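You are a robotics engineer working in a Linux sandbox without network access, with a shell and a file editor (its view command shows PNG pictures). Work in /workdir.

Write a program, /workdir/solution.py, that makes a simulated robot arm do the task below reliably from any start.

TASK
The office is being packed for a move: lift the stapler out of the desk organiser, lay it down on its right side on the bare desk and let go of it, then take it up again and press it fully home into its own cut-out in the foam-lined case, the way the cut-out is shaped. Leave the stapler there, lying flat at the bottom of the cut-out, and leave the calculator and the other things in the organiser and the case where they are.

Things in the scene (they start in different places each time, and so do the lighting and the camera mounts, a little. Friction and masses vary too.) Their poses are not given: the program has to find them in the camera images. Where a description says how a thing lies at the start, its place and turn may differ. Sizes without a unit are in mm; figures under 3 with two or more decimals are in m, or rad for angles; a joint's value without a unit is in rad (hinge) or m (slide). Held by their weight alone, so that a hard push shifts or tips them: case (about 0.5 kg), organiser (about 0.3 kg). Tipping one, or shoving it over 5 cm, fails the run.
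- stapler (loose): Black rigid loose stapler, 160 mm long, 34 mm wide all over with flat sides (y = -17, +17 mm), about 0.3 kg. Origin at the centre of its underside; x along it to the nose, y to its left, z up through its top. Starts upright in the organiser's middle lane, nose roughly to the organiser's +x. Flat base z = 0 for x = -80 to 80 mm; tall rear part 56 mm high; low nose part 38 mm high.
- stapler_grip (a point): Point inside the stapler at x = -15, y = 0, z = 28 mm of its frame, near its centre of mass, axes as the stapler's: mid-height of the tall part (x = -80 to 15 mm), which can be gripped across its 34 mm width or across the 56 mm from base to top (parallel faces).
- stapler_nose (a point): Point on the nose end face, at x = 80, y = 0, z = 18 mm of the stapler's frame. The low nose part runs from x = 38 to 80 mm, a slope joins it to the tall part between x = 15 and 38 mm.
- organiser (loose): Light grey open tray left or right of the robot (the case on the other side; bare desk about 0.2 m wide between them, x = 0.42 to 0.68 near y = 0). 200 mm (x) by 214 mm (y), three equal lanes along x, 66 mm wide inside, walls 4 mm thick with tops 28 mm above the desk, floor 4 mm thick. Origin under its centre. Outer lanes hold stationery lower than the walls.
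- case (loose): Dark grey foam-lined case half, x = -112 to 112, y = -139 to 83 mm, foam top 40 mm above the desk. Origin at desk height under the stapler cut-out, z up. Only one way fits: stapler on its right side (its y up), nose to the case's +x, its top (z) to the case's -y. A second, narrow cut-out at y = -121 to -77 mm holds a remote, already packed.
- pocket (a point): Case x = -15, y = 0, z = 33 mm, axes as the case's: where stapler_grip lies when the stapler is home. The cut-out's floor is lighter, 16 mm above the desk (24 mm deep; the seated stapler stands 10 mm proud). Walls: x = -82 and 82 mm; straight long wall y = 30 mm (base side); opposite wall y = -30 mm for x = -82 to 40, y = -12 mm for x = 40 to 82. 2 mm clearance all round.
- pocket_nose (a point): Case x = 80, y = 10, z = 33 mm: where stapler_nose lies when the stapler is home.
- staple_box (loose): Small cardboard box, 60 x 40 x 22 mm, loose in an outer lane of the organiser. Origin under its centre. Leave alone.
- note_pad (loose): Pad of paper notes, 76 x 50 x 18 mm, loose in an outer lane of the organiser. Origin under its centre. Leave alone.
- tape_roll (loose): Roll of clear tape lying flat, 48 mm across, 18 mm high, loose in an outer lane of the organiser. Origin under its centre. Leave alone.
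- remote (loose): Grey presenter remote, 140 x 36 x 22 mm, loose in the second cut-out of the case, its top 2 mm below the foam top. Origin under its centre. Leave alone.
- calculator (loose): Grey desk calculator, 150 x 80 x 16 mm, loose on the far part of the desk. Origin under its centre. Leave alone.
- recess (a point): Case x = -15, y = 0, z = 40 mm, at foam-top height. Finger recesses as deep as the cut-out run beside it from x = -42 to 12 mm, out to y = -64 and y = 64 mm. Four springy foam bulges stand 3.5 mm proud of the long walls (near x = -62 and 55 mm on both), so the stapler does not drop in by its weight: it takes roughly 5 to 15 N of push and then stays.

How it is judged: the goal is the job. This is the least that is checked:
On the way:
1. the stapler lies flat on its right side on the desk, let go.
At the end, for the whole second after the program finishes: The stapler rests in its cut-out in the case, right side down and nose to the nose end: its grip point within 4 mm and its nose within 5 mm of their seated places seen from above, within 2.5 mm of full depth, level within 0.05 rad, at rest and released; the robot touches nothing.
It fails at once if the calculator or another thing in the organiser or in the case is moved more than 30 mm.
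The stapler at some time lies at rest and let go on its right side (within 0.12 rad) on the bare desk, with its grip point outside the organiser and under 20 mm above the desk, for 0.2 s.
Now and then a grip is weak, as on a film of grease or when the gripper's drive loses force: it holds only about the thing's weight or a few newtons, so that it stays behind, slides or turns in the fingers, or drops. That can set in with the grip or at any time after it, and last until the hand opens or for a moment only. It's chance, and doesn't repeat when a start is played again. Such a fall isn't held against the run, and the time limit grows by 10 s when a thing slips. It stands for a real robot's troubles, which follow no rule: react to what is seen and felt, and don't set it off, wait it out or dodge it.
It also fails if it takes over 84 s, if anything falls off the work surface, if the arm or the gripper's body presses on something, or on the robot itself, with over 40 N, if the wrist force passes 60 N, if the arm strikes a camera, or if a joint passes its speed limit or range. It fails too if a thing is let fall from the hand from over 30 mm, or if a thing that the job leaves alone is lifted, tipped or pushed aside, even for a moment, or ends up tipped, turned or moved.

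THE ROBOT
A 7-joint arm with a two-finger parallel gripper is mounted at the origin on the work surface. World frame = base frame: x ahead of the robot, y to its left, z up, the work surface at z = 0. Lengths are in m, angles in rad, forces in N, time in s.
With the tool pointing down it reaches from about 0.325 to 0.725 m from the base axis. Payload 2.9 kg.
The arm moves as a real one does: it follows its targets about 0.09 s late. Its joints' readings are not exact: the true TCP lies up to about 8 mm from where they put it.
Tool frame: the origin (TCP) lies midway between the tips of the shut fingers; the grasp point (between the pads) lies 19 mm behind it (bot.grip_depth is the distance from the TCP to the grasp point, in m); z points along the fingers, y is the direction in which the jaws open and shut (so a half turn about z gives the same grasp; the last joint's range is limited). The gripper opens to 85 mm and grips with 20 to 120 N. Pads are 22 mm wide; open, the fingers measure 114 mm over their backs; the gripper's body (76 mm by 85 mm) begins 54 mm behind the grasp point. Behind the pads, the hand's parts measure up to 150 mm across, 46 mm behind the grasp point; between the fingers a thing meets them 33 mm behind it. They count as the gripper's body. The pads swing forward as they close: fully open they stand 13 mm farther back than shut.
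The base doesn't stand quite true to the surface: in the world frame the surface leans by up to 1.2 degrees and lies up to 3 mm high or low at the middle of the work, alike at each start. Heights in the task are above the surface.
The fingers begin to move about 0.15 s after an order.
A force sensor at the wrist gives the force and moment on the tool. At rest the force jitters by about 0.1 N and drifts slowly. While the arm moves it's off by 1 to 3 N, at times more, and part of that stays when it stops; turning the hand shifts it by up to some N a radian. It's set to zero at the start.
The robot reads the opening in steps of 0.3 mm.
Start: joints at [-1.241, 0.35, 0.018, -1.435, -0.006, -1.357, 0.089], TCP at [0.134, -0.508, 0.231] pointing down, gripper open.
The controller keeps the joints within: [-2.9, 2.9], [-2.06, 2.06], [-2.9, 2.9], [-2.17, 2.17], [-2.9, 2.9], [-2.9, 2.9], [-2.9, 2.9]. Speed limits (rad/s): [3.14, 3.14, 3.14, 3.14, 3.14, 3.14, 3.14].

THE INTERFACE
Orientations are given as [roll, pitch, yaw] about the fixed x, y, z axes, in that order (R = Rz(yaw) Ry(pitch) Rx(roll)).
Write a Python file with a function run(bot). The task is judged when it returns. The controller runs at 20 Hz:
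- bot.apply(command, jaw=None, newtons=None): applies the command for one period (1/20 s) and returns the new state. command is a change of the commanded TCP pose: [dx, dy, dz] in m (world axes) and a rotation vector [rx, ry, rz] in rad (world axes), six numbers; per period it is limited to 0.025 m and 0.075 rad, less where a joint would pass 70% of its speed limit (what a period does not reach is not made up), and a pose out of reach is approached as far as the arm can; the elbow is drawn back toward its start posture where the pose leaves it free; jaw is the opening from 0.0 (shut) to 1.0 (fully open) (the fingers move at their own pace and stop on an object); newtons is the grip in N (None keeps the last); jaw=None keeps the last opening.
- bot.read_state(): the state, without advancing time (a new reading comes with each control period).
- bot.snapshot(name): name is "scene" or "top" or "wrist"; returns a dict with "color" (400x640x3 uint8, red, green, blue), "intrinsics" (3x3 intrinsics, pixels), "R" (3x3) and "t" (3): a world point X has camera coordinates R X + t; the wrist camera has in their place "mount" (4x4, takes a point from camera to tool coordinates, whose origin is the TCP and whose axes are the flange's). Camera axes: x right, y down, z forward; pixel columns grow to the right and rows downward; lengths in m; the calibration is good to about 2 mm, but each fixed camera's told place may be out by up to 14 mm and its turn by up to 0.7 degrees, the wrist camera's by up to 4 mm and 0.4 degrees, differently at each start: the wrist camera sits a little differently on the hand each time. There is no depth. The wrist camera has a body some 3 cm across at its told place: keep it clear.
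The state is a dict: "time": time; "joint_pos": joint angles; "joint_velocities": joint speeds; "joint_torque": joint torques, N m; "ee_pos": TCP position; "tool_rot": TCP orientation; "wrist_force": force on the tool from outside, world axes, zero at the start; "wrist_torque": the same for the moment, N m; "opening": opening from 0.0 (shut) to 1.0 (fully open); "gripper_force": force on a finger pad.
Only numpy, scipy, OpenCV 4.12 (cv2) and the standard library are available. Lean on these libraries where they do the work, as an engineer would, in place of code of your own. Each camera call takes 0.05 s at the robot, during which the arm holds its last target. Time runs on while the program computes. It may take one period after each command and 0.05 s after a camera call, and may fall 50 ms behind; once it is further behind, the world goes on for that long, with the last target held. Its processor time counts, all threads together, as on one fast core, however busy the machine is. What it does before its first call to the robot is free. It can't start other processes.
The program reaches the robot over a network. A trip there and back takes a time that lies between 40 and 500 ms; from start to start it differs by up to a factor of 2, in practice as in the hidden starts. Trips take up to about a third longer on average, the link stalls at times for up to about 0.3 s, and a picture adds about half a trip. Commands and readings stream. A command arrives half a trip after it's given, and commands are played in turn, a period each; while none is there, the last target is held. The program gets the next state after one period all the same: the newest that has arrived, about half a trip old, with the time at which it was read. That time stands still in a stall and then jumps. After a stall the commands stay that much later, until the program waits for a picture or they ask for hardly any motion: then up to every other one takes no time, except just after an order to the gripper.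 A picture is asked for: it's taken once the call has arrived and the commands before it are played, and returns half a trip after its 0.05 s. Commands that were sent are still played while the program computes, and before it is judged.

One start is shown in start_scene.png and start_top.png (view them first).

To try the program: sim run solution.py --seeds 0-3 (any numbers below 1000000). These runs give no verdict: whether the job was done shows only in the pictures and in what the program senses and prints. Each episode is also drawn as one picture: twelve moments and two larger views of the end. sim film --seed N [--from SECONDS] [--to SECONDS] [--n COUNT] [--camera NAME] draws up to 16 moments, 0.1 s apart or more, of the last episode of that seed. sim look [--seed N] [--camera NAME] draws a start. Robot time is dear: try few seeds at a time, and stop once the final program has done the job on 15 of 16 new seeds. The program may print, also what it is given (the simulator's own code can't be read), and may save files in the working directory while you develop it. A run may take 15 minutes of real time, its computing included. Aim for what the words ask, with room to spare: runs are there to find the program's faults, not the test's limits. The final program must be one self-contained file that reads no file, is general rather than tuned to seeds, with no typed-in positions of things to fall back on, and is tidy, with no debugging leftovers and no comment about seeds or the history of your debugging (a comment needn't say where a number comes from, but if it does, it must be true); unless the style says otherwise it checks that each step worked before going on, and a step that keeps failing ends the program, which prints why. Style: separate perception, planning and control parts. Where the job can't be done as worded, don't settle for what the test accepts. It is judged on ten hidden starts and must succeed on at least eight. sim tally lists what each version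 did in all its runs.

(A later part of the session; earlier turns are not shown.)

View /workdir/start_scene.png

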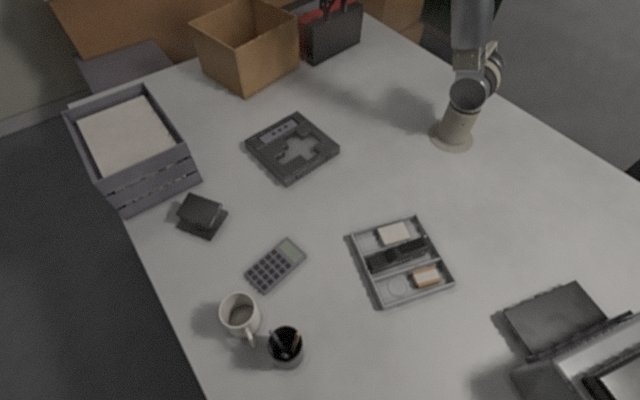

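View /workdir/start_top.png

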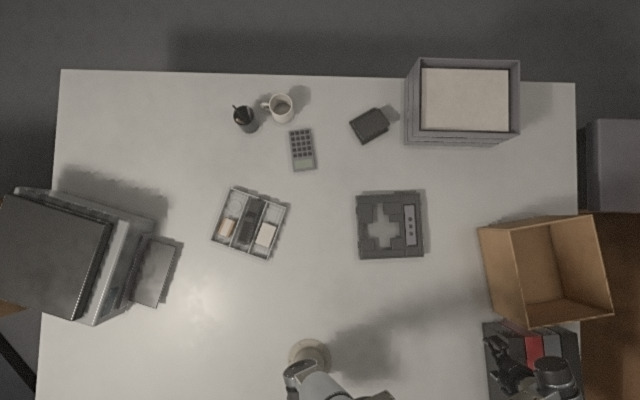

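```bash
cd /workdir && sed -n 1,400p solution.py
```

```bash
cd /workdir && sed -n 400,760p solution.py
```

```bash
cd /workdir && sed -n 760,1200p solution.py
```

```text
"""Take the stapler from the organiser, lay it on its right side, and press it into its case.

The file has five parts: geometry, perception, planning, control, and the job that joins them.
Poses are 4x4 matrices in metres; the things' dimensions are written in millimetres.
"""
from copy import copy
from dataclasses import dataclass
from itertools import product

import cv2
import numpy as np
from numpy.linalg import inv, norm
from scipy.spatial import ConvexHull
from scipy.spatial.transform import Rotation

cv2.setNumThreads(1)
MM = 1e-3


class Failure(Exception):
    """The job cannot go on."""


class Setback(Exception):
    """A step went wrong in a way that a new look and another try may mend."""


# ============================================================================= geometry

def pose(position=(0, 0, 0), rpy=(0, 0, 0)):
    T = np.eye(4)
    T[:3, :3] = Rotation.from_euler("xyz", rpy).as_matrix()
    T[:3, 3] = position
    return T


def carry(T, points):
    return np.asarray(points, float) @ T[:3, :3].T + T[:3, 3]


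def heading(T):
    return np.arctan2(T[1, 0], T[0, 0])


def difference(A, B):
    """Shift and rotation vector, in world axes, that take pose B to pose A."""
    turn = Rotation.from_matrix(A[:3, :3] @ B[:3, :3].T).as_rotvec()
    return np.r_[A[:3, 3] - B[:3, 3], turn]


def moved(T, step):
    """Pose T after a shift and a turn about its own origin, both in world axes."""
    step = np.r_[step, np.zeros(6 - len(step))]
    out = T.copy()
    out[:3, :3] = Rotation.from_rotvec(step[3:]).as_matrix() @ T[:3, :3]
    out[:3, 3] += step[:3]
    return out


def raised(T, height):
    return moved(T, [0, 0, height])


def on_plane(plane, T, height=0.0):
    """The frame with T's place and heading, standing this high on another frame's xy plane."""
    local = inv(plane) @ T
    return plane @ pose((*local[:2, 3], height), (0, 0, heading(local)))


def box(x0, x1, y0, y1, z0, z1):
    return np.array(list(product((x0, x1), (y0, y1), (z0, z1)))) * MM


class Shape:
    """Points along a thing's edges and painted marks, and the convex solids that can hide them."""

    def __init__(self, edges, solids, spacing, marks=(), rounding=0.0):
        rows, painted = [], []
        for i, (a, b, face1, face2) in enumerate([*edges, *marks]):
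            length = norm(b - a)
            margin = min(2.5 * MM, length / 4)
            for u in np.linspace(margin, length - margin, max(int(length / spacing), 2)):
                rows.append((a + (b - a) * u / length, (b - a) / length, face1, face2))
                painted.append(i >= len(edges))
        self.points, self.along, self.face1, self.face2 = np.array(rows).transpose(1, 0, 2)
        self.painted, self.rounding = np.array(painted), rounding
        self.solids = solids
        self.planes = [np.unique(ConvexHull(s).equations.round(7), axis=0) for s in solids]
        self.low, self.high = np.vstack(solids).min(0), np.vstack(solids).max(0)

    def hides(self, eye, points):
        """Which points lie behind a solid, seen from eye (all in the shape's frame)."""
        hidden = np.zeros(len(points), bool)
        for planes in self.planes:
            start = points @ planes[:, :3].T + planes[:, 3] + 0.3 * MM
            rate = (eye - points) @ planes[:, :3].T
            rate[np.abs(rate) < 1e-9] = 1e-9
            enter = np.where(rate < 0, -start / rate, 0).max(1).clip(0)
            leave = np.where(rate > 0, -start / rate, 1).min(1).clip(None, 1)
            hidden |= enter < leave
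        return hidden

    def distance(self, T, points):
        """Distance of world points from the bounding box of the shape at pose T."""
        local = carry(inv(T), points)
        return norm(np.maximum(self.low - local, local - self.high).clip(0), axis=-1)


def rectangle(x0, x1, y0, y1):
    return [(x0, y0), (x1, y0), (x1, y1), (x0, y1)]


def prism_edges(outline, low, high, hole=False):
    """Edges, with their two faces' normals, of an extruded anticlockwise outline or a hole's rim."""
    outline, up = np.array(outline, float), np.array([0, 0, 1.0])
    sides = np.roll(outline, -1, 0) - outline
    normals = np.c_[sides[:, 1], -sides[:, 0], np.zeros(len(sides))] / norm(sides, axis=1)[:, None]
    edges = []
    for i, a in enumerate(outline):
        b, normal = a + sides[i], -normals[i] if hole else normals[i]
        edges.append((np.r_[a, high] * MM, np.r_[b, high] * MM, normal, up))
        if not hole:
            edges.append((np.r_[a, low] * MM, np.r_[b, low] * MM, normal, -up))
            edges.append((np.r_[a, low] * MM, np.r_[a, high] * MM, normal, normals[i - 1]))
    return edges


def stapler_shape(spacing):
    """The black body, with the metal magazine and hinge pin that show on both of its sides."""
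    profile = [(-80, 0), (80, 0), (80, 38), (36.5, 38), (13.5, 56), (-80, 56)]
    magazine = rectangle(-35, 80, 17, 25)
    pin = [(-67 + 6.5 * np.cos(a), 30 + 6.5 * np.sin(a)) for a in np.arange(8) * np.pi / 4]
    marks = [e for outline in (magazine, pin) for e in prism_edges(outline, -17, 17) if e[3][2] != 0]
    stand = pose(rpy=(np.pi / 2, 0, 0))
    tall = np.vstack([box(-80, 13, -17, 17, 0, 56), box(-80, 36, -17, 17, 0, 38)])
    return Shape(carry(stand, prism_edges(profile, -17, 17)), [tall, box(-80, 80, -17, 17, 0, 38)],
                 spacing, carry(stand, marks), rounding=2 * MM)


CUT_OUT = [(-82, -30), (-42, -30), (-42, -64), (12, -64), (12, -30), (40, -30), (40, -12),
           (82, -12), (82, 30), (12, 30), (12, 64), (-42, 64), (-42, 30), (-82, 30)]


def case_shape():
    return Shape(prism_edges(rectangle(-112, 112, -139, 83), 0, 40), [box(-112, 112, -139, 83, 0, 40)],
                 4 * MM, prism_edges(CUT_OUT, 16, 40, hole=True))


def organiser_shape():
    edges = [edge for y in (-70, 0, 70)
             for edge in prism_edges(rectangle(-96, 96, y - 33, y + 33), 4, 28, hole=True)]
    return Shape(edges, [box(-100, 100, -107, 107, 0, 28)], 7 * MM)


def finger_tip(gap):
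    """Tool z of the finger tips at a gap (both mm): they swing back on an arc as the hand opens."""
    return np.sqrt(57.0 ** 2 - (gap / 2 - 5.5) ** 2) - 56.7


def pads_shape(gap):
    """The edges of the finger pads that the wrist camera sees against the background."""
    tip, inner, edges, solids = finger_tip(gap), gap / 2 + 1.5, [], []
    for y0, y1 in ((inner, inner + 7), (-inner - 7, -inner)):
        solids.append(box(-10, 10, y0, y1, tip - 37, tip))
        edges += prism_edges(rectangle(-10, 10, y0, y1), tip - 20, tip)
    at_tip = [e for e in edges if e[3][2] == 1]
    at_back = [e for e in edges if e[3][2] == 0 and e[0][0] < 0]
    return Shape(at_tip + at_back, solids, 1 * MM)


def hand_solids(gap):
    """Convex solids, in the tool frame, that cover the hand in the wrist picture."""
    half, tip = gap / 2, finger_tip(gap)
    finger = box(-13, 13, half - 1.5, half + 16, tip - 40, tip + 1)
    links = np.vstack([box(-16, 16, half - 3, half + 33, tip - 45, tip - 35),
                       box(-22, 22, 15, 75, -105, -85)])
    return [s * (1, side, 1) for s in (finger, links) for side in (1, -1)] + [box(-22, 22, -43, 43, -115, -80)]


@dataclass(frozen=True)
class Attitude:
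    """A way for the stapler to lie, with its section (mm) and how it is handled from there."""
    name: str
    roll: float
    width: float
    height: float
    overlap: float      # how far the finger tips reach down its sides
    tip_over: int       # direction of the quarter turn toward its right side
    tilts: tuple        # degrees of that turn to make in the hand, most first

    @property
    def stapler(self):
        """The stapler's pose in its footing: the frame under its middle, x to the nose, z up."""
        return pose((0, 0, self.height / 2 * MM), (self.roll, 0, 0)) @ pose((0, 0, -28 * MM))

    def footing(self, stapler):
        return stapler @ inv(self.stapler)


UPRIGHT = Attitude("upright", 0, 34, 56, 23, 1, (60, 53, 46))
RIGHT_SIDE = Attitude("on its right side", np.pi / 2, 56, 34, 24, 0, (0,))
LEFT_SIDE = Attitude("on its left side", -np.pi / 2, 56, 34, 10, 1, (65,))
UPSIDE_DOWN = Attitude("upside down", np.pi, 34, 56, 23, -1, (60, 53))
ATTITUDES = (UPRIGHT, RIGHT_SIDE, LEFT_SIDE, UPSIDE_DOWN)

STAPLER, SPARSE_STAPLER = stapler_shape(3 * MM), stapler_shape(8 * MM)
CASE, ORGANISER = case_shape(), organiser_shape()
ORGANISER_WALLS = ([box(-101, 101, y - 3.5, y + 3.5, 27, 29) for y in (-105, -35, 35, 105)]
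                   + [box(x - 3, x + 3, -107, 107, 27, 29) for x in (-98, 98)])
ORGANISER_FLOOR, WALL_TOP, POCKET_FLOOR, FOAM_TOP = 4 * MM, 28 * MM, 16 * MM, 40 * MM
SEATED = pose((0, 0, POCKET_FLOOR)) @ RIGHT_SIDE.stapler
GRIP_AND_NOSE = np.array([(-15, 0, 28), (80, 0, 18)]) * MM
FULL_GAP = 85


def attitude_of(stapler):
    return max(ATTITUDES, key=lambda a: a.footing(stapler)[2, 2])


def seat_errors(stapler, case):
    """How far the stapler is from home: sideways (m), above full depth (m), and tilt (rad)."""
    local = inv(case) @ stapler
    off = carry(local, GRIP_AND_NOSE) - carry(SEATED, GRIP_AND_NOSE)
    return norm(off[:, :2], axis=1).max(), off[0, 2], np.arccos(min(local[2, 1], 1))


# =========================================================================== perception

DARK, BRIGHT, EITHER = 1, -1, 0     # a thing's brightness against its background

# Plan views for the overhead search: extent, then (x0, x1, y0, y1, brightness) patches.
CASE_PLAN = ((-128, 128, -156, 100),
             [(-112, 112, -139, 83, 0.35), (-82, 40, -30, 30, 0.65), (40, 82, -12, 30, 0.65),
              (-42, 12, -64, 64, 0.65), (-70, 70, -117, -81, 0.55)])
ORGANISER_PLAN = ((-116, 116, -124, 124),
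                  [(-100, 100, -107, 107, 0.75), (-100, 100, -33, 33, 0.6), (-80, 80, -17, 17, 0.2)])


class View:
    """A grey picture with its camera model; eye is the camera's pose."""

    def __init__(self, grey, K, eye):
        self.grey, self.K, self.eye = grey, np.array(K), eye
        self.smooth = np.sqrt(cv2.GaussianBlur(grey, (0, 0), 0.7) + 10)
        self.gradient = np.dstack(np.gradient(cv2.GaussianBlur(self.smooth, (0, 0), 0.7))[::-1])
        self.free = np.pad(np.ones(np.subtract(grey.shape, 8), np.uint8), 4)

    def project(self, points):
        q = carry(inv(self.eye), points) @ self.K.T
        return q[:, :2] / np.maximum(q[:, 2:], 1e-3)

    def is_free(self, pixels):
        u, v = np.rint(pixels).astype(int).T
        return self.free[v.clip(0, self.free.shape[0] - 1), u.clip(0, self.free.shape[1] - 1)] > 0

    def variant(self, **changes):
        view = copy(self)
        vars(view).update(changes)
        return view

    def without(self, solids, T, margin=0):
        """This view, ignoring what the convex solids at pose T cover, and a margin in pixels."""
        free = self.free.copy()
        for solid in solids:
            pixels = np.rint(self.project(carry(T, solid))).clip(-5000, 5000).astype(np.int32)
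            cv2.fillConvexPoly(free, cv2.convexHull(pixels), 0)
            cv2.polylines(free, [cv2.convexHull(pixels)], True, 0, 2 * margin + 1)
        return self.variant(free=free, gradient=self.gradient * free[..., None])

    def halved(self):
        view = View(cv2.pyrDown(self.grey), np.diag([0.5, 0.5, 1]) @ self.K, self.eye)
        free = self.free[::2, ::2].copy()
        return view.variant(free=free, gradient=view.gradient * free[..., None])


@dataclass
class Edges:
    """A shape's visible edge points in one view."""
    world: np.ndarray
    pixels: np.ndarray
    normal: np.ndarray
    sign: np.ndarray    # expected brightness step along the normal, 0 if unknown
    weight: np.ndarray


@dataclass
class Fit:
    pose: np.ndarray
    score: float = 0    # mean edge strength along the fitted shape
    support: float = 0  # share of its edge points that have a picture edge on them
    length: float = 0   # weighted count of those points

    @property
    def evidence(self):
        """Compares poses that show different amounts of edge: strength above what clutter gives."""
        return (self.score - 0.4) * self.length


def visible_edges(view, shape, T, contrast):
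    eye = carry(inv(T), view.eye[:3, 3])
    sight = eye - shape.points
    sight /= norm(sight, axis=1)[:, None]
    facing = np.c_[(shape.face1 * sight).sum(1), (shape.face2 * sight).sum(1)]
    shown = np.where(shape.painted, facing[:, 1] > 0.5, facing.max(1) > 0.1)
    keep = np.flatnonzero(shown & view.is_free(view.project(carry(T, shape.points))))
    keep = keep[~shape.hides(eye, shape.points[keep])]
    points, along, face1, face2, painted, sight, facing = (
        a[keep] for a in (shape.points, shape.along, shape.face1, shape.face2, shape.painted, sight, facing))

    # Across each edge, away from the face that the camera sees best.
    first = (facing[:, 0] > facing[:, 1])[:, None]
    front, other = np.where(first, face1, face2), np.where(first, face2, face1)
    cosine = (front * other).sum(1)[:, None]
    across = np.cross(along, sight)
    across *= np.sign((across * (other - front * cosine)).sum(1))[:, None]
    across /= norm(across, axis=1)[:, None] + 1e-9

    # A rounded edge has its outline a little inside the sharp corner.
    outline = ~painted & ((facing.min(1) < 0.02) | (contrast == BRIGHT))
    points = points + outline[:, None] * shape.rounding * (across - (front + other) / (1 + cosine))

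    pixels = view.project(carry(T, points))
    tangent, outward = (view.project(carry(T, points + v * MM)) - pixels for v in (along, across))
    normal = np.c_[tangent[:, 1], -tangent[:, 0]] / (norm(tangent, axis=1)[:, None] + 1e-9)
    normal *= np.where((normal * outward).sum(1) < 0, -1, 1)[:, None]
    return Edges(carry(T, points), pixels, normal, outline * contrast, np.select([outline, painted], [1, 0.7], 0.4))


def edge_strength(view, edges, pixels):
    """For each row of pixels, how well the picture's gradients agree with the edges (0 to 1)."""
    g = cv2.remap(view.gradient, pixels.astype(np.float32), None, cv2.INTER_LINEAR)
    normal = edges.normal.astype(np.float32)
    across = g[..., 0] * normal[:, 0] + g[..., 1] * normal[:, 1]
    across = np.where(edges.sign == 0, np.abs(across), across * edges.sign.astype(np.float32)).clip(0)
    return across / (across + 0.15) @ edges.weight / max(edges.weight.sum(), 30)


def match_edges(view, edges, reach):
    """The brightness steps within reach pixels of the edges: their pixels and weights."""
    offsets = np.arange(-reach - 1, reach + 1.1, 0.5)
    along = np.c_[-edges.normal[:, 1], edges.normal[:, 0]]
    grid = edges.pixels[:, None] + edges.normal[:, None] * offsets[:, None]
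    profile = np.mean([cv2.remap(view.smooth, (grid + along[:, None] * s).astype(np.float32), None,
                                 cv2.INTER_LINEAR, borderMode=cv2.BORDER_REPLICATE)
                       for s in range(-2, 3)], axis=0)
    slope, offsets, sign = profile[:, 2:] - profile[:, :-2], offsets[2:-2], edges.sign[:, None]
    slope = np.where(sign == 0, np.abs(slope), slope * sign)
    left, mid, right = slope[:, :-2], slope[:, 1:-1], slope[:, 2:]
    peaks = np.where((mid >= left) & (mid > right) & (mid > 0.1), mid, 0)
    best = (peaks * np.exp(-0.5 * (offsets / reach) ** 2)).argmax(1)
    at = np.arange(len(best)), best
    shift = 0.25 * (left[at] - right[at]) / np.minimum(left[at] - 2 * mid[at] + right[at], -1e-6)
    found = edges.pixels + edges.normal * (offsets[best] + shift.clip(-0.5, 0.5))[:, None]
    return found, np.minimum(peaks[at] / 0.4, 1) * edges.weight


def refine(view, shape, start, prior, spread, contrast=DARK, reaches=(4, 3, 2, 2)):
    """Robust fit to the nearest edges, held to a prior pose within spread (m and rad)."""
    T, spread = start, np.array(spread)
    for reach in reaches:
        edges = visible_edges(view, shape, T, contrast)
        if len(edges.pixels) < 10:
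            return Fit(T)
        found, weight = match_edges(view, edges, reach)
        points = carry(inv(T), edges.world)
        misses = np.array([((view.project(carry(t, points)) - found) * edges.normal).sum(1)
                           for t in [T] + [moved(T, e * 1e-5) for e in np.eye(6)]])
        miss, J = misses[0], (misses[1:] - misses[0]).T / 1e-5
        step, off = np.zeros(6), difference(T, prior)
        for scale in (reach, reach / 2, reach / 3, reach / 3):
            w = 0.3 * weight / (1 + ((miss + J @ step) / scale) ** 2)
            step = -np.linalg.solve(J.T @ (J * w[:, None]) + np.diag(spread ** -2.0),
                                    J.T @ (w * miss) + off / spread ** 2)
        T = moved(T, step)
    good = (np.abs(miss + J @ step) < 1.2) & (weight > 0)
    score = edge_strength(view, edges, view.project(carry(T, points))[None])[0]
    return Fit(T, score, good @ edges.weight / edges.weight.sum(), edges.weight.sum())


def sweep(view, shape, guess, shift, turn, contrast):
    """Try level shifts and turns about a guess; the best shift for each turn, best first."""
    pitch = 1.7 * norm(view.eye[:3, 3] - guess[:3, 3]) / view.K[0, 0]
    line = np.arange(-round(shift / pitch), round(shift / pitch) + 1) * pitch
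    shifts = np.array(list(product(line, line)))
    turns = round(turn * 0.07 / pitch)
    fits = []
    for yaw in np.arange(-turns, turns + 1) * turn / max(turns, 1):
        T = moved(guess, [0, 0, 0, 0, 0, yaw])
        edges = visible_edges(view, shape, T, contrast)
        if len(edges.pixels) >= 10:
            flow = np.array([view.project(edges.world + e * MM) - edges.pixels for e in np.eye(3)[:2]]) / MM
            scores = edge_strength(view, edges, edges.pixels + np.tensordot(shifts, flow, 1))
            fits.append(Fit(moved(T, shifts[scores.argmax()]), scores.max(), length=edges.weight.sum()))
    return sorted(fits, key=lambda f: -f.score)


def best_of(fits, guess):
    return max(fits, key=lambda f: f.score, default=Fit(guess))
```

```text

def locate(view, shape, guess, shift, turn, spread, contrast=DARK):
    """Search about a guess, then refine the most promising poses."""
    heights = (-spread[2], 0, spread[2]) if spread[2] > 3 * MM else (0,)
    starts = [f for dz in heights for f in sweep(view, shape, raised(guess, dz), shift, turn, contrast)]
    starts.sort(key=lambda f: -f.score)
    return best_of([refine(view, shape, f.pose, guess, spread, contrast) for f in starts[:3]], guess)


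def plan_matches(view, plan, cell=5, size=256):
    """Places in front of the robot that look like a plan view facing away from it, best first."""
    (x0, x1, y0, y1), patches = plan
    template = np.ones((y1 - y0, x1 - x0), np.float32)
    for a, b, c, d, brightness in patches:
        template[c - y0:d - y0, a - x0:b - x0] = brightness
    template = cv2.resize(template, None, fx=1 / cell, fy=1 / cell, interpolation=cv2.INTER_AREA)
    origin, cell = 0.5 + np.array([x0, y0]) / cell, cell * MM
    fits = []
    for yaw in np.radians(np.arange(-85, 86, 5)):
        frame = pose((*BARE_DESK, 0), (0, 0, yaw)) @ pose((-size / 2 * cell, -size / 2 * cell, 0))
        H = view.K @ (inv(view.eye) @ raised(frame, 35 * MM))[:3, [0, 1, 3]] * (cell, cell, 1)
        plane = cv2.warpPerspective(view.grey, H, (size, size), flags=cv2.INTER_LINEAR | cv2.WARP_INVERSE_MAP)
        scores = cv2.matchTemplate(plane, template, cv2.TM_CCOEFF_NORMED)
        rows, columns = np.nonzero((scores == cv2.dilate(scores, np.ones((15, 15)))) & (scores > 0.4))
        fits += [Fit(frame @ pose((*((u, v) - origin) * cell, 0)), scores[v, u]) for v, u in zip(rows, columns)]
    matches = []
    for fit in sorted(fits, key=lambda f: -f.score):
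        place = fit.pose[:3, 3]
        in_reach = 0.3 < norm(place) < 0.76 and abs(np.arctan2(place[1], place[0])) < 0.95
        if in_reach and all(norm(place - T[:3, 3]) > 0.07 for T in matches):
            matches.append(fit.pose)
    return matches


def find_overhead(view, name, shape, places, contrast):
    """Of some likely places for a thing, the one where its edges fit best."""
    spread = [0.03, 0.03, 0.003, 0.002, 0.002, 0.1]
    fit = best_of([locate(view, shape, T, 30 * MM, 0.17, spread, contrast) for T in places[:5]], None)
    if fit.support < 0.5:
        raise Failure(f"the overhead picture does not show the {name}")
    return fit.pose


class Scene:
    """What the cameras have shown so far: the poses of the things, and the wrist camera's mount."""

    def __init__(self, overhead, wrist, gap):
        eye = np.eye(4)
        eye[:3, :3], eye[:3, 3] = overhead["R"], overhead["t"]
        view = self.view_of(overhead, inv(eye))
        self.case = find_overhead(view, "case", CASE, plan_matches(view, CASE_PLAN), DARK)
        opposite = [T for T in plan_matches(view, ORGANISER_PLAN) if T[1, 3] * np.sign(self.case[1, 3]) < -0.08]
        self.organiser = find_overhead(view, "organiser", ORGANISER, opposite, BRIGHT)
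        self.stapler = None
        self.first_seen = {}
        self.desk = np.eye(4)
        self.mount = self.calibrated_mount(wrist, gap)
        self.overhead = view
        others = view.without(CASE.solids, self.case, 12).without(ORGANISER.solids, self.organiser, 12)
        plain = (norm(others.gradient, axis=2) < 0.3).astype(np.uint8)
        self.plain = cv2.distanceTransform(plain, cv2.DIST_L2, 5) * view.eye[2, 3] / view.K[0, 0]

    def clutter_distance(self, points):
        """How far points lie from anything but the case and the organiser, seen from overhead."""
        pixels = self.overhead.project(points.reshape(-1, 3) * (1, 1, 0)).reshape(*points.shape[:2], 2)
        return cv2.remap(self.plain.astype(np.float32), pixels.astype(np.float32), None, cv2.INTER_LINEAR)

    @staticmethod
    def view_of(picture, eye):
        grey = cv2.cvtColor(picture["color"], cv2.COLOR_RGB2GRAY).astype(np.float32)
        return View(grey, picture["intrinsics"], eye)

    def calibrated_mount(self, picture, gap):
        """Correct the wrist camera's told place by where it sees the finger pads."""
        told = np.array(picture["mount"])
        pads = locate(self.view_of(picture, told), pads_shape(gap), np.eye(4), 7 * MM, 0,
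                      [4 * MM] * 3 + [0.003, 0.003, 0.005])
        return inv(pads.pose) @ told if pads.support > 0.6 else told

    def wrist_view(self, picture, tool, gap):
        return self.view_of(picture, tool @ self.mount).without(hand_solids(gap), tool)

    def on_desk(self, T, height=0.0):
        return on_plane(self.desk, T, height)

    def ground(self, points):
        """Height over the desk of what stands under each point: organiser, foam or cut-out floor."""
        heights = np.zeros(len(points))
        for shape, T, top in ((ORGANISER, self.organiser, WALL_TOP), (CASE, self.case, FOAM_TOP)):
            local = carry(inv(T), points)[:, :2]
            heights[((local > shape.low[:2]) & (local < shape.high[:2])).all(1)] = top
        for i, point in enumerate(carry(inv(self.case), points)[:, :2] / MM):
            if cv2.pointPolygonTest(np.float32(CUT_OUT), tuple(point), False) > 0:
                heights[i] = POCKET_FLOOR
        return heights

    def height(self, points):
        return carry(inv(self.desk), points)[..., 2]

    def on_bare_desk(self, stapler):
        corners = carry(stapler, np.vstack(STAPLER.solids))
        footing = inv(self.desk) @ attitude_of(stapler).footing(stapler)
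        return footing[2, 2] > 0.995 and footing[2, 3] < 10 * MM and not self.ground(corners).any()

    def see_tray(self, view, name, shape, last, shift, contrast):
        """Fit the case or the organiser; once measured, they can only slide and turn on the desk."""
        rest = self.first_seen.get(name)
        if rest is None:
            guess, spread = last, [0.02, 0.02, 0.008, 0.015, 0.015, 0.1]
        else:
            guess, spread = on_plane(rest, last), [shift, shift, 0.0015, 0.004, 0.004, 0.05]
        fit = locate(view, shape, guess, shift, 2 * shift, spread, contrast)
        if fit.support < 0.55:
            raise Setback(f"the {name} is not where it was expected")
        self.first_seen.setdefault(name, fit.pose)
        return fit.pose

    def see_organiser(self, view, shift):
        self.organiser = self.see_tray(view, "organiser", ORGANISER, self.organiser, shift, BRIGHT)

    def see_case(self, view, shift):
        self.case = self.see_tray(view, "case", CASE, self.case, shift, DARK)

    def fit_desk(self):
        """The desk as the plane under the case and the organiser."""
        feet = np.vstack([carry(T, box(-100, 100, -100, 100, 0, 0)) for T in (self.case, self.organiser)])
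        along_x, along_y, height = np.linalg.lstsq(np.c_[feet[:, :2], np.ones(len(feet))], feet[:, 2])[0]
        self.desk = pose((0, 0, height), (along_y, -along_x, 0))

    def see_stapler(self, view, guess, shift, turn, rise=2 * MM, tilt=0.01):
        """Fit the stapler near a guess; off the bare desk it may be no darker than its background."""
        contrast = DARK if self.on_bare_desk(guess) else EITHER
        fit = locate(view.without(ORGANISER_WALLS, self.organiser), STAPLER, guess, shift, turn,
                     [0.03, 0.03, rise, tilt, tilt, 0.3], contrast)
        if fit.support < 0.68 or fit.score < 0.45:
            raise Setback("the stapler is not where it was expected")
        self.stapler = fit.pose

    def search_stapler(self, view, near, shift):
        """The likeliest pose of a stapler that has come to rest, any way up, around a place."""
        view = view.without(ORGANISER_WALLS, self.organiser)
        coarse = view.halved()
        around = carry(near, box(-100, 100, -70, 70, 0, 0).tolist() + [(0, 0, 0)])
        levels = {0.0, *self.ground(around)}
        levels |= {ORGANISER_FLOOR} if WALL_TOP in levels else set()
        levels |= {(POCKET_FLOOR + FOAM_TOP) / 2} if POCKET_FLOOR in levels else set()
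        spread = [0.03, 0.03, 0.015, 0.2, 0.2, 0.3]
        leans = ((0, 0), (0.3, 0), (-0.3, 0), (0.6, 0), (-0.6, 0), (0, 0.2), (0, -0.2))
        fits = []
        for attitude, level in product(ATTITUDES, levels):
            if level and attitude is UPSIDE_DOWN:
                continue    # its plain underside cannot be told from the lines of the trays
            guess = self.on_desk(near, level) @ attitude.stapler
            starts = sweep(coarse, SPARSE_STAPLER, guess, shift, 0.55, EITHER)[:2]
            for start, lean in product(starts, leans if level else leans[:1]):
                middle = attitude.footing(start.pose) @ pose((0, 0, attitude.height * MM))
                T = middle @ pose(rpy=(*lean, 0)) @ inv(middle) @ start.pose
                fits.append(refine(coarse, SPARSE_STAPLER, T, T, spread, EITHER, (5, 3, 2)))
        fits = [self.settled(view, f.pose) for f in sorted(fits, key=lambda f: -f.evidence)[:20]]
        fits = [f for f in fits if f is not None]
        attitude = attitude_of(max(fits, key=lambda f: f.evidence, default=Fit(near)).pose)
        return best_of([f for f in fits if attitude_of(f.pose) is attitude], near).pose

    def settled(self, view, stapler):
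        """Refine a pose that the stapler could rest in: flat on bare desk, or borne by something."""
        attitude = attitude_of(stapler)
        if not self.ground(carry(stapler, SPARSE_STAPLER.points)).any():
            flat = self.on_desk(attitude.footing(stapler)) @ attitude.stapler
            return locate(view, STAPLER, flat, 6 * MM, 0, [0.03, 0.03, 0.003, 0.01, 0.01, 0.3], EITHER)
        fit = refine(view, STAPLER, stapler, stapler, [0.03, 0.03, 0.015, 0.2, 0.2, 0.3], EITHER)
        points = carry(fit.pose, SPARSE_STAPLER.points)
        heights, ground = self.height(points), self.ground(points)
        floor = np.where((ground == FOAM_TOP) | (ground == POCKET_FLOOR), POCKET_FLOOR, 0)
        sunk, floating = np.quantile(heights - floor, 0.15) < -6 * MM, (heights - ground).min() > 8 * MM
        return None if sunk or floating or attitude is UPSIDE_DOWN else fit

    def see_held(self, view, held):
        """The stapler's pose in the tool frame, looked for near held; None if it is not seen."""
        view = view.variant(eye=self.mount)
        spread = [0.004, 0.001, 0.002, 0.006, 0.015, 0.008]
        fit = refine(view, STAPLER, held, held, spread, EITHER)
        if fit.support < 0.7:
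            slips = [pose((dx, 0, dz), (0, turn, 0)) @ held
                     for dx, dz, turn in product((-5 * MM, 0, 5 * MM), (0, 8 * MM), (-0.12, 0, 0.12))]
            other = best_of([refine(view, STAPLER, T, T, spread, EITHER) for T in slips], held)
            fit = other if other.score > fit.score + 0.07 else fit
        return fit.pose if fit.support > 0.55 else None


# ============================================================================= planning

BARE_DESK = (0.55, 0.0)     # middle of the strip that the task says is bare
GRIP_X = -12 * MM           # near the centre of mass, and within the case's finger recesses
HAND_DOWN = (np.pi, 0, 0)
CLEARANCE = 13 * MM
LOOSEN, WITHDRAW = 13, 40 * MM
WRIST = (0, 0, -0.33)       # the arm's wrist centre in the tool frame
MIN_WRIST_RADIUS = 0.41     # nearer the base, the elbow folds to its limit


def above(frame, height, x=GRIP_X):
    """The hand pointing down over a frame, the wrist camera toward the frame's +x."""
    return frame @ pose((x, 0, height), HAND_DOWN)


@dataclass
class Grasp:
    hand: np.ndarray
    overlap: float      # how far (mm) the finger tips reach down the stapler's sides
    gap: float          # opening (mm) to approach with
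    fits_case: bool     # whether the fingers, holding it so, will fit the case's recesses


def finger_points(gap):
    """Tool-frame points on the ends and backs of both fingers, opened to a gap (mm)."""
    half, tip = gap / 2, finger_tip(gap)
    return np.array([(x, side * (half + y), tip + z) for x in (-12, 12) for side in (1, -1)
                     for y, z in ((0, 0), (8, 0), (14, -10))]) * MM


def plan_grasp(scene):
    """The deepest grip from above, nearest the centre of mass, with room for the fingers; or None."""
    attitude = attitude_of(scene.stapler)
    footing = attitude.footing(scene.stapler)
    overlaps = [o for o in (attitude.overlap, 16, 10, 7) if o <= attitude.overlap]
    for overlap, x, play in product(overlaps, (GRIP_X, 0, -25 * MM), (24, 14, 8)):
        gap = attitude.width + play
        hand = above(footing, (attitude.height - overlap + finger_tip(attitude.width)) * MM, x)
        tips = carry(hand, np.vstack([finger_points(attitude.width), finger_points(gap + 4)]))
        if (scene.height(tips) > scene.ground(tips) + 2 * MM).all():
            return Grasp(hand, overlap, gap, x == GRIP_X and overlap >= 16)
    return None


def plan_lift(scene, height):
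    """The shift that lifts the stapler clear of a height; from its lane, away from the nearer walls."""
    underside = scene.height(carry(scene.stapler, np.vstack(STAPLER.solids))).min()
    centring = difference(scene.organiser, scene.stapler)[:2]
    return np.r_[centring * (norm(centring) < 20 * MM), max(height - underside, 0) + CLEARANCE]


def plan_drag(scene):
    """Where to press on a stapler that is too near a wall to grip, and the shift that frees it."""
    attitude = attitude_of(scene.stapler)
    footing = attitude.footing(scene.stapler)
    left, right = (scene.ground(carry(footing, box(-60, 60, y, 1.5 * y, 0, 0))).mean() for y in (40, -40))
    return above(footing, attitude.height * MM), footing[:3, 1] * np.copysign(35 * MM, right - left)


@dataclass
class LayDown:
    pivot: np.ndarray       # desk frame on the edge that the stapler is tipped over
    tilted: np.ndarray      # the stapler with that edge on the desk
    lying: np.ndarray       # the stapler once it is down
    withdraw: np.ndarray    # the hand's shift that draws the lower finger from under it


def plan_lay_down(scene, held, attitude):
    """Choose a place on the bare desk, and the steepest tilt that leaves the hand room there.

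    Held by its sides, the stapler cannot be put down on one of them. It is set on its edge, tilted
    well past its balance, and the lower finger then lets it down as it draws away.
    """
    side = attitude.tip_over
    standing = pose((0, side * attitude.width / 2 * MM, 0)) @ attitude.stapler
    lying = pose(rpy=(side * np.pi / 2, 0, 0)) @ standing
    withdraw = np.array([0, -side * WITHDRAW, 0])
    flank = np.array([(x, side * y, z) for x in (-35, 0, 35) for y, z in
                      ((35, 0), (55, -50), (72, -75), (75, -100), (45, -140), (50, -200))]) * MM
    footprint = np.array(list(product(np.linspace(-85, 85, 8), np.array([-58, 0, 58]) - 28 * side, [20]))) * MM
    offsets = np.array(list(product(np.arange(-0.17, 0.041, 0.03), np.arange(-0.15, 0.151, 0.015),
                                    np.linspace(-0.6, 0.6, 5))))
    pivots = np.tile(np.eye(4), (len(offsets), 1, 1))
    pivots[:, :2, 3] = offsets[:, :2]
    pivots[:, :3, :3] = Rotation.from_euler("z", offsets[:, 2]).as_matrix()
    pivots = scene.on_desk(pose((*BARE_DESK, 0))) @ pivots
    cost = np.abs(offsets + (0.04, 0, 0)) @ (0.08, 0.04, 0.015)
    for tilt in np.radians(attitude.tilts):
        tilted = pose(rpy=(side * tilt, 0, 0)) @ standing
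        hand = carry(tilted @ inv(held), flank)
        points = np.vstack([footprint, hand, hand + withdraw])
        world = points @ pivots[:, :3, :3].transpose(0, 2, 1) + pivots[:, None, :3, 3]
        room = np.min([CASE.distance(scene.case, world), ORGANISER.distance(scene.organiser, world),
                       scene.clutter_distance(world) - 0.025], axis=(0, 2))
        wrists = pivots @ np.r_[carry(tilted @ inv(held), WRIST), 1]
        room[norm(wrists[:, :2], axis=1) < MIN_WRIST_RADIUS] = -np.inf
        best = (room.clip(None, 0.04) - cost).argmax()
        if room[best] > 1.5 * CLEARANCE:
            pivot = pivots[best]
            return LayDown(pivot, pivot @ tilted, pivot @ lying, pivot[:3, :3] @ withdraw)
    raise Failure("there is no room on the desk to lay the stapler down")


def lowest_finger(scene, hand, gap):
    """How far the fingers are over the desk, with the hand opened to a gap (mm)."""
    return scene.height(carry(hand, finger_points(gap))).min()


def plan_release(scene, hand, gap):
    """The gap (mm) that lets go without the lower finger meeting the desk, and the rise to leave with."""
    for loosen in (LOOSEN, 9, 5):
        room = lowest_finger(scene, hand, gap + loosen)
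        if room > 2 * MM:
            break
    return gap + loosen, max(3 * MM - room, 0)


def over_pocket(case, held, height):
    """The hand's pose that holds the stapler over its cut-out, this high above the foam."""
    return case @ pose((0, 0, FOAM_TOP + height)) @ RIGHT_SIDE.stapler @ inv(held)


def trajectory(start, goal, speed):
    """One pose per period from start to goal, swinging about the base axis.

    The speed ramps over one period of the arm's sideways sway, which cancels that sway.
    """
    def polar(T):
        return np.array([np.hypot(T[0, 3], T[1, 3]), np.arctan2(T[1, 3], T[0, 3]), T[2, 3]])

    step, a, b = difference(goal, start), polar(start), polar(goal)
    cruise = max(norm(step[:3]) / speed, norm(step[3:]) / 0.9, 0.3)
    ramp = 0.8 if norm(step[:2]) > 4 * MM or norm(step[3:]) > 0.05 else 0.35
    rate = np.convolve(np.convolve(np.ones(round(cruise / PERIOD)), np.ones(round(ramp / PERIOD))), np.ones(3))
    for u in np.cumsum(rate) / rate.sum():
        radius, azimuth, z = a + (b - a) * u
        T = moved(start, np.r_[0, 0, 0, step[3:] * u])
        T[:3, 3] = radius * np.cos(azimuth), radius * np.sin(azimuth), z
        yield T


# ============================================================================== control

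PERIOD = 0.05
STIFFNESS = 7500.0      # N/m, of the arm against a vertical push
MAX_EXTRA_LEAD = 4.5 * MM
GRIP_FORCE = 70
BUMP_FORCE, JAM_FORCE = 20, 35


class Arm:
    """Streams targets to the robot and watches its readings."""

    def __init__(self, bot):
        self.bot = bot
        self.state = bot.read_state()
        self.target = self.tool
        self.holding = None         # width (mm) of what the fingers should be holding
        self.last_hold = self.tool  # the tool's pose when the pads last felt something

    @property
    def tool(self):
        return pose(self.state["ee_pos"], self.state["tool_rot"])

    @property
    def gap(self):
        return self.state["opening"] * FULL_GAP

    @property
    def force(self):
        return np.array(self.state["wrist_force"])
```

```text
        return np.array(self.state["wrist_force"])

    @property
    def grip_is_firm(self):
        return self.state["gripper_force"] > GRIP_FORCE / 2

    def send(self, target, gap=None):
        jaw = None if gap is None else gap / FULL_GAP
        self.state = self.bot.apply(difference(target, self.target), jaw=jaw, newtons=GRIP_FORCE)
        self.target = target
        if self.state["gripper_force"] > 1:
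            self.last_hold = self.tool
        if self.holding and (self.state["gripper_force"] <= 1 or self.gap < self.holding - 8):
            self.holding = None
            raise Setback("the stapler slipped out of the fingers")

    def wait(self, seconds, gap=None):
        for _ in range(round(seconds / PERIOD)):
            self.send(self.target, gap)

    def move(self, goal, speed=0.3, gap=None, guarded=True):
        start = self.force
        for target in trajectory(self.target, goal, speed):
            self.send(target, gap)
            if guarded and norm(self.force) > max(BUMP_FORCE, norm(start) + 10):
                self.move(raised(self.tool, 5 * MM), guarded=False)
                raise Setback("the hand met something on its way")

    def picture(self):
        """A wrist picture from rest, with the tool's pose and the gap at that moment.

        The target is afterwards counted from where the arm really stands.
        """
        for _ in range(3):
            self.wait(0.25)
            picture = self.bot.snapshot("wrist")
            self.state = self.bot.read_state()
            tool, gap, time = self.tool, self.gap, self.state["time"]
            self.wait(PERIOD)
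            if norm(difference(self.tool, tool)[:3]) <= 0.012 * (self.state["time"] - time):
                break
        self.target = self.tool
        return picture, tool, gap

    def grip(self, width):
        """Shut the fingers gently and check that they stop, firmly, on something of this width (mm)."""
        gaps = {}
        for gap in np.arange(width + 10, width - 90, -2.0):
            self.send(self.target, gap if gap > width - 6 else 0)
            if norm(self.force) > JAM_FORCE:
                self.move(raised(self.tool, 5 * MM), gap=width + LOOSEN, guarded=False)
                raise Setback("the fingers jammed as they shut")
            gaps[self.state["time"]] = self.gap
            latest = list(gaps.values())[-4:]
            if self.gap < width - 8:
                break
            if self.grip_is_firm and len(latest) == 4 and np.ptp(latest) < 0.5 and self.gap < width + 4:
                self.holding = width
                return
        raise Setback(f"no firm grip: {self.state['gripper_force']:.0f} N at an opening of {self.gap:.0f} mm")

    def release(self, gap):
        """Open the fingers to a gap (mm) and check that they have let go."""
        self.holding = None
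        for _ in range(round(3 / PERIOD)):
            self.send(self.target, gap)
            if self.gap > gap - 2:
                return
        raise Setback("the fingers did not open")

    def push(self, start, direction, travel, force, lead=3.7 * MM):
        """Follow a line from start until the force is met or it stalls, then ease off.

        Returns the pose of that contact, or None if there was none within travel. The target leads
        the latest reading by no more than lead, which grows only while the hand is stopped short of
        the force, so late readings slow the push but cannot make it harder. Until something is
        touched, sideways errors are steered out as distance is made good.
        """
        def progress(T):
            return (T[:3, 3] - start[:3, 3]) @ direction

        rest = self.force
        sent, extra, steer = progress(self.target), 0.0, np.zeros(3)
        reached, met, time, touched = [progress(self.tool)], 0, None, False
        for _ in range(round(15 / PERIOD)):
            if self.state["time"] != time:
                time = self.state["time"]
                reached.append(progress(self.tool))
                felt = (rest - self.force) @ direction
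                met = met + 1 if felt > force or extra >= MAX_EXTRA_LEAD else 0
                if met >= 2 or reached[-1] > travel:
                    break
                touched |= norm(self.force - rest) > 2.5
                if not touched:
                    aside = self.tool[:3, 3] - start[:3, 3] - direction * reached[-1]
                    steer -= aside * np.clip(0.4 * (reached[-1] - reached[-2]) / lead, 0, 0.15)
                stopped = len(reached) > 15 and reached[-1] - reached[-5] < 0.3 * MM
                extra += 0.08 * (force + 5 - felt) / STIFFNESS if stopped else -0.1 * MM
                extra = np.clip(extra, 0, MAX_EXTRA_LEAD)
            sent = np.clip(reached[-1] + lead + extra, sent, sent + 0.02 * PERIOD)
            self.send(moved(start, direction * sent + steer))
        contact = self.tool
        for back in np.linspace(sent, reached[-1] - 1 * MM, 5)[1:]:
            self.send(moved(start, direction * back + steer))
        return contact if met >= 2 else None


# ============================================================================== the job

TOUCH_FORCE, PRESS_FORCE = 3, 24
PRESS_GAP = 35          # mm; pressed at one point, the stapler rolls and wedges on the bulges
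EMPTY_GAP = 25          # mm; fingers shut further than this hold no stapler
MAX_SETBACKS = 5
SEARCH_REACH = 0.09     # around where the stapler was lost; wider if it is not found there


class Job:
    """Does whichever step the stapler's present pose calls for, until it is home."""

    def __init__(self, bot):
        self.arm = Arm(bot)
        overhead = bot.snapshot("top")
        self.scene = Scene(overhead, bot.snapshot("wrist"), self.arm.gap)
        self.surveyed = False
        self.laid_down = False
        self.disturbed = False  # whether the stapler lies as a mishap left it
        self.held = None        # the stapler's pose in the tool frame, while it is gripped
        self.refuge = None      # the hand's pose over a safe place to set it down
        self.last_known = None  # a frame under the place where it was last
        self.search_reach = SEARCH_REACH

    def say(self, text):
        print(f"{self.arm.state['time']:5.1f} s  {text}")

    def run(self):
        for setbacks in range(MAX_SETBACKS + 1):
            try:
                if setbacks:
                    self.recover()
                while not self.next_step():
                    pass
                return
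            except Setback as reason:
                self.say(f"setback: {reason}")
                last_reason = reason
        self.free_hand()
        raise Failure(f"too many setbacks; the last: {last_reason}")

    def next_step(self):
        """Take one step; tells whether the job is done."""
        scene = self.scene
        if not self.surveyed:
            self.survey()
        on_right_side = attitude_of(scene.stapler) is RIGHT_SIDE
        if on_right_side and scene.on_bare_desk(scene.stapler) and not self.laid_down:
            self.laid_down = True
            self.say("the stapler lies on its right side on the bare desk, let go")
        if self.laid_down and self.in_cut_out():
            self.press_home()
            return True
        grasp = plan_grasp(scene)
        if grasp is None:
            self.drag_clear()
        elif self.laid_down and on_right_side and grasp.fits_case:
            self.pack(grasp)
        else:
            self.lay_down(grasp)
        return False

    def in_cut_out(self):
        aside, height, tilt = seat_errors(self.scene.stapler, self.scene.case)
        return aside < 5 * MM and height < FOAM_TOP - POCKET_FLOOR - 1 * MM and tilt < 0.2

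    def look(self, viewpoint=None, gap=None):
        if viewpoint is not None:
            self.arm.move(viewpoint, gap=gap)
        return self.scene.wrist_view(*self.arm.picture())

    def survey(self):
        """Measure the case, the organiser, the desk under them, and the stapler in its lane."""
        scene = self.scene
        rough = scene.case
        self.arm.move(above(rough, 0.16), speed=0.4)
        scene.see_case(self.look(), 32 * MM)
        scene.organiser = moved(scene.organiser, difference(scene.case, rough)[:3])
        self.arm.move(above(scene.organiser, 0.16), speed=0.4)
        scene.see_organiser(self.look(), 32 * MM)
        view = self.look(above(scene.organiser, 0.09))
        scene.see_organiser(view, 6 * MM)
        scene.fit_desk()
        self.surveyed, self.last_known = True, scene.organiser
        scene.see_stapler(view, scene.organiser @ pose((0, 0, ORGANISER_FLOOR)), 16 * MM, 0.15, 1 * MM, 0.005)

    def pick_up(self, grasp, height):
        """Grip the stapler, lift it clear of this height over the desk, and check that it came along."""
        arm, scene = self.arm, self.scene
        attitude = attitude_of(scene.stapler)
        self.last_known = attitude.footing(scene.stapler)
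        arm.move(grasp.hand @ pose((0, 0, -(grasp.overlap + 10) * MM)), gap=grasp.gap)
        if not self.disturbed:
            arm.move(grasp.hand, speed=0.08)
        elif arm.push(grasp.hand, grasp.hand[:3, 2], -0.5 * MM, 2 * TOUCH_FORCE) is not None:
            raise Setback("the fingers met something on their way to the grip")
        arm.grip(attitude.width)
        self.held, self.refuge, self.disturbed = inv(grasp.hand) @ scene.stapler, None, False
        arm.move(moved(arm.target, plan_lift(scene, height)), speed=0.06)
        self.held = self.check_hold(self.look(), 6 * MM, 0.08)
        if not arm.grip_is_firm:
            raise Setback("the grip has gone weak")

    def check_hold(self, view, shift, turn):
        """The stapler's pose in the hand, provided that it has not slipped by more than this."""
        held = self.scene.see_held(view, self.held)
        slip = None if held is None else difference(held, self.held)
        if slip is None or norm(slip[:3]) > shift or norm(slip[3:]) > turn:
            raise Setback("the stapler has shifted in the fingers")
        return held

    def lay_down(self, grasp):
        """Take the stapler to the bare desk and put it down, a quarter turn nearer its right side."""
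        arm, scene = self.arm, self.scene
        attitude = attitude_of(scene.stapler)
        near_case = CASE.distance(scene.case, scene.stapler[:3, 3]) < 0.1
        self.pick_up(grasp, FOAM_TOP if near_case else WALL_TOP)
        plan = plan_lay_down(scene, self.held, attitude)
        hand = plan.tilted @ inv(self.held)
        arm.move(above(scene.on_desk(hand), scene.height(arm.target[:3, 3]), 0))
        arm.move(raised(hand, 15 * MM))
        arm.picture()
        contact = arm.push(hand, -plan.pivot[:3, 2], 7 * MM, TOUCH_FORCE, 2.5 * MM)
        if contact is None:
            raise Setback("the stapler's edge did not meet the desk")

        gap, rise = plan_release(scene, hand, arm.gap)
        arm.release(gap)
        self.held, self.last_known = None, attitude_of(plan.lying).footing(plan.lying)
        arm.move(raised(moved(arm.target, plan.withdraw), rise), speed=0.05)
        arm.move(raised(arm.target, 0.04))
        view = self.look(above(self.last_known, 0.05 + attitude_of(plan.lying).height * MM), FULL_GAP)
        scene.see_stapler(view, plan.lying, 30 * MM, 0.25, 3 * MM)
        footing = attitude_of(scene.stapler).footing(scene.stapler)
        scene.desk = raised(scene.desk, scene.height(footing[:3, 3]))

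    def drag_clear(self):
        """Slide the stapler away from a wall under the shut finger tips."""
        arm = self.arm
        top, shift = plan_drag(self.scene)
        arm.move(raised(top, 9 * MM), speed=0.1, gap=0)
        arm.picture()
        if arm.push(top, top[:3, 2], 8 * MM, 2 * TOUCH_FORCE, 2.5 * MM) is not None:
            arm.move(moved(arm.tool, shift + top[:3, 2] * 1.5 * MM), speed=0.04)
        raise Setback("the fingers had no room beside the stapler")

    def pack(self, grasp):
        """Carry the stapler to the case, line it up with its cut-out, push it in and let go."""
        arm, scene = self.arm, self.scene
        self.pick_up(grasp, FOAM_TOP + 6 * MM)
        self.refuge = arm.target
        for _ in range(3):
            if self.insert():
                break
            self.say("the stapler caught on the rim of the cut-out")
            arm.move(raised(arm.target, 20 * MM), speed=0.1)
        else:
            raise Setback("the stapler would not enter its cut-out")
        arm.release(RIGHT_SIDE.width + 14)
        self.held, self.last_known = None, scene.case
        self.inspect()
        if not self.in_cut_out():
            raise Setback("the stapler is not in its cut-out")

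    def insert(self):
        """Line the held stapler up with the cut-out and push; tells whether it went in."""
        arm, scene = self.arm, self.scene
        # From a little beyond the cut-out, one picture shows both the stapler and the case's far edge.
        view = self.look(over_pocket(scene.case @ pose((22 * MM, 0, 0)), self.held, 19 * MM))
        self.follow_slip(view)
        scene.see_case(view.without(STAPLER.solids, arm.tool @ self.held, 3), 10 * MM)
        self.follow_slip(self.look(over_pocket(scene.case, self.held, 12 * MM)))
        entry = over_pocket(scene.case, self.held, 0)
        contact = arm.push(entry, -scene.case[:3, 2], FOAM_TOP - POCKET_FLOOR + 5 * MM, PRESS_FORCE)
        return contact is None or (inv(entry) @ contact)[2, 3] > 8 * MM

    def follow_slip(self, view):
        """Allow for a small slip in the fingers; a change within the picture's noise is ignored."""
        held = self.check_hold(view, 9 * MM, 0.12)
        slip = difference(held, self.held)
        if abs(slip[0]) > 1.2 * MM or abs(slip[2]) > 4 * MM or abs(slip[4]) > 0.03:
            self.held = held

    def inspect(self):
        """Rise from the case, and measure it and the stapler in it."""
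        arm, scene = self.arm, self.scene
        arm.move(raised(arm.target, 0.09 - (inv(scene.case) @ arm.target)[2, 3]), speed=0.15)
        view = self.look(above(scene.case, 0.095), FULL_GAP)
        scene.see_case(view.without(STAPLER.solids, scene.case @ SEATED, 3), 6 * MM)
        scene.see_stapler(view, raised(scene.case @ SEATED, 10 * MM), 4 * MM, 0.03, 9 * MM, 0.04)

    def press_home(self):
        """Press between the foam bulges, a finger tip near each long side, and check the depth by touch."""
        arm, scene = self.arm, self.scene
        top = above(scene.case, POCKET_FLOOR + (RIGHT_SIDE.height + finger_tip(PRESS_GAP)) * MM, -4 * MM)
        for _ in range(2):
            proud = max(seat_errors(scene.stapler, scene.case)[1], 0)
            arm.move(raised(top, proud + 9 * MM), speed=0.1, gap=PRESS_GAP)
            arm.picture()
            contact = arm.push(top, -scene.case[:3, 2], 6 * MM, PRESS_FORCE)
            if contact is None:
                raise Setback("the fingers did not meet the stapler in its cut-out")
            felt = -(inv(top) @ contact)[2, 3]
            self.inspect()
            aside, _, tilt = seat_errors(scene.stapler, scene.case)
            report = f"{felt / MM:+.1f} mm from full depth by touch, {aside / MM:.1f} mm aside, {tilt:.3f} rad of tilt"
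            if felt < 2.5 * MM and self.in_cut_out():
                self.say(f"the stapler is home: {report}")
                return
            if felt > 6 * MM:
                raise Setback(f"the stapler is stuck short of home: {report}")
        raise Failure(f"the stapler will not go fully home: {report}")

    def free_hand(self):
        """Set down whatever the fingers still hold, open them, and rise."""
        arm, scene = self.arm, self.scene
        arm.holding = None
        arm.picture()
        if self.held is not None:
            if arm.gap > EMPTY_GAP and self.refuge is not None:
                arm.move(raised(arm.target, max(self.refuge[2, 3] - arm.target[2, 3], 0)), speed=0.1)
                arm.move(self.refuge)
                arm.picture()
            # A dropped stapler flies on: look between where it was last felt and where the hand stopped.
            onward = difference(arm.tool, arm.last_hold)[:3] / 2
            self.last_known = scene.on_desk(moved(arm.last_hold @ self.held, onward))
            if arm.gap > EMPTY_GAP:
                travel = lowest_finger(scene, arm.tool, arm.gap) - 5 * MM
                arm.push(arm.tool, np.array([0, 0, -1.0]), travel, 1.5 * TOUCH_FORCE)
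            self.held = None
        if EMPTY_GAP < arm.gap < 60:
            arm.release(arm.gap + LOOSEN)
        lean = arm.tool[:2, 2]
        if norm(lean) > 0.5 and arm.gap > EMPTY_GAP:
            arm.move(moved(arm.target, -lean / norm(lean) * WITHDRAW), speed=0.05)
        arm.move(raised(arm.target, max(0.11 - scene.height(arm.target[:3, 3]), 0)), speed=0.15)

    def recover(self):
        """Free the hand and find the stapler afresh."""
        scene = self.scene
        self.free_hand()
        if not self.surveyed:
            return
        view = self.look(above(scene.on_desk(self.last_known), 0.15), FULL_GAP)
        if CASE.distance(scene.case, self.last_known[:3, 3]) < 0.01:
            scene.see_case(view, 25 * MM)
        if ORGANISER.distance(scene.organiser, self.last_known[:3, 3]) < 0.01:
            scene.see_organiser(view, 25 * MM)
        shift, self.search_reach = self.search_reach, 1.6 * SEARCH_REACH
        guess = scene.search_stapler(view, self.last_known, shift)
        top = scene.height(carry(guess, np.vstack(STAPLER.solids))).max()
        view = self.look(above(scene.on_desk(attitude_of(guess).footing(guess)), top + 0.045))
        scene.see_stapler(view, guess, 8 * MM, 0.05, 5 * MM, 0.01 if scene.on_bare_desk(guess) else 0.1)
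        self.last_known = attitude_of(scene.stapler).footing(scene.stapler)
        self.disturbed, self.search_reach = True, SEARCH_REACH
        self.say(f"found the stapler again, {attitude_of(scene.stapler).name}")


def run(bot):
    try:
        Job(bot).run()
    except (Failure, Setback) as reason:
        print(f"Stopped: {reason}")
```

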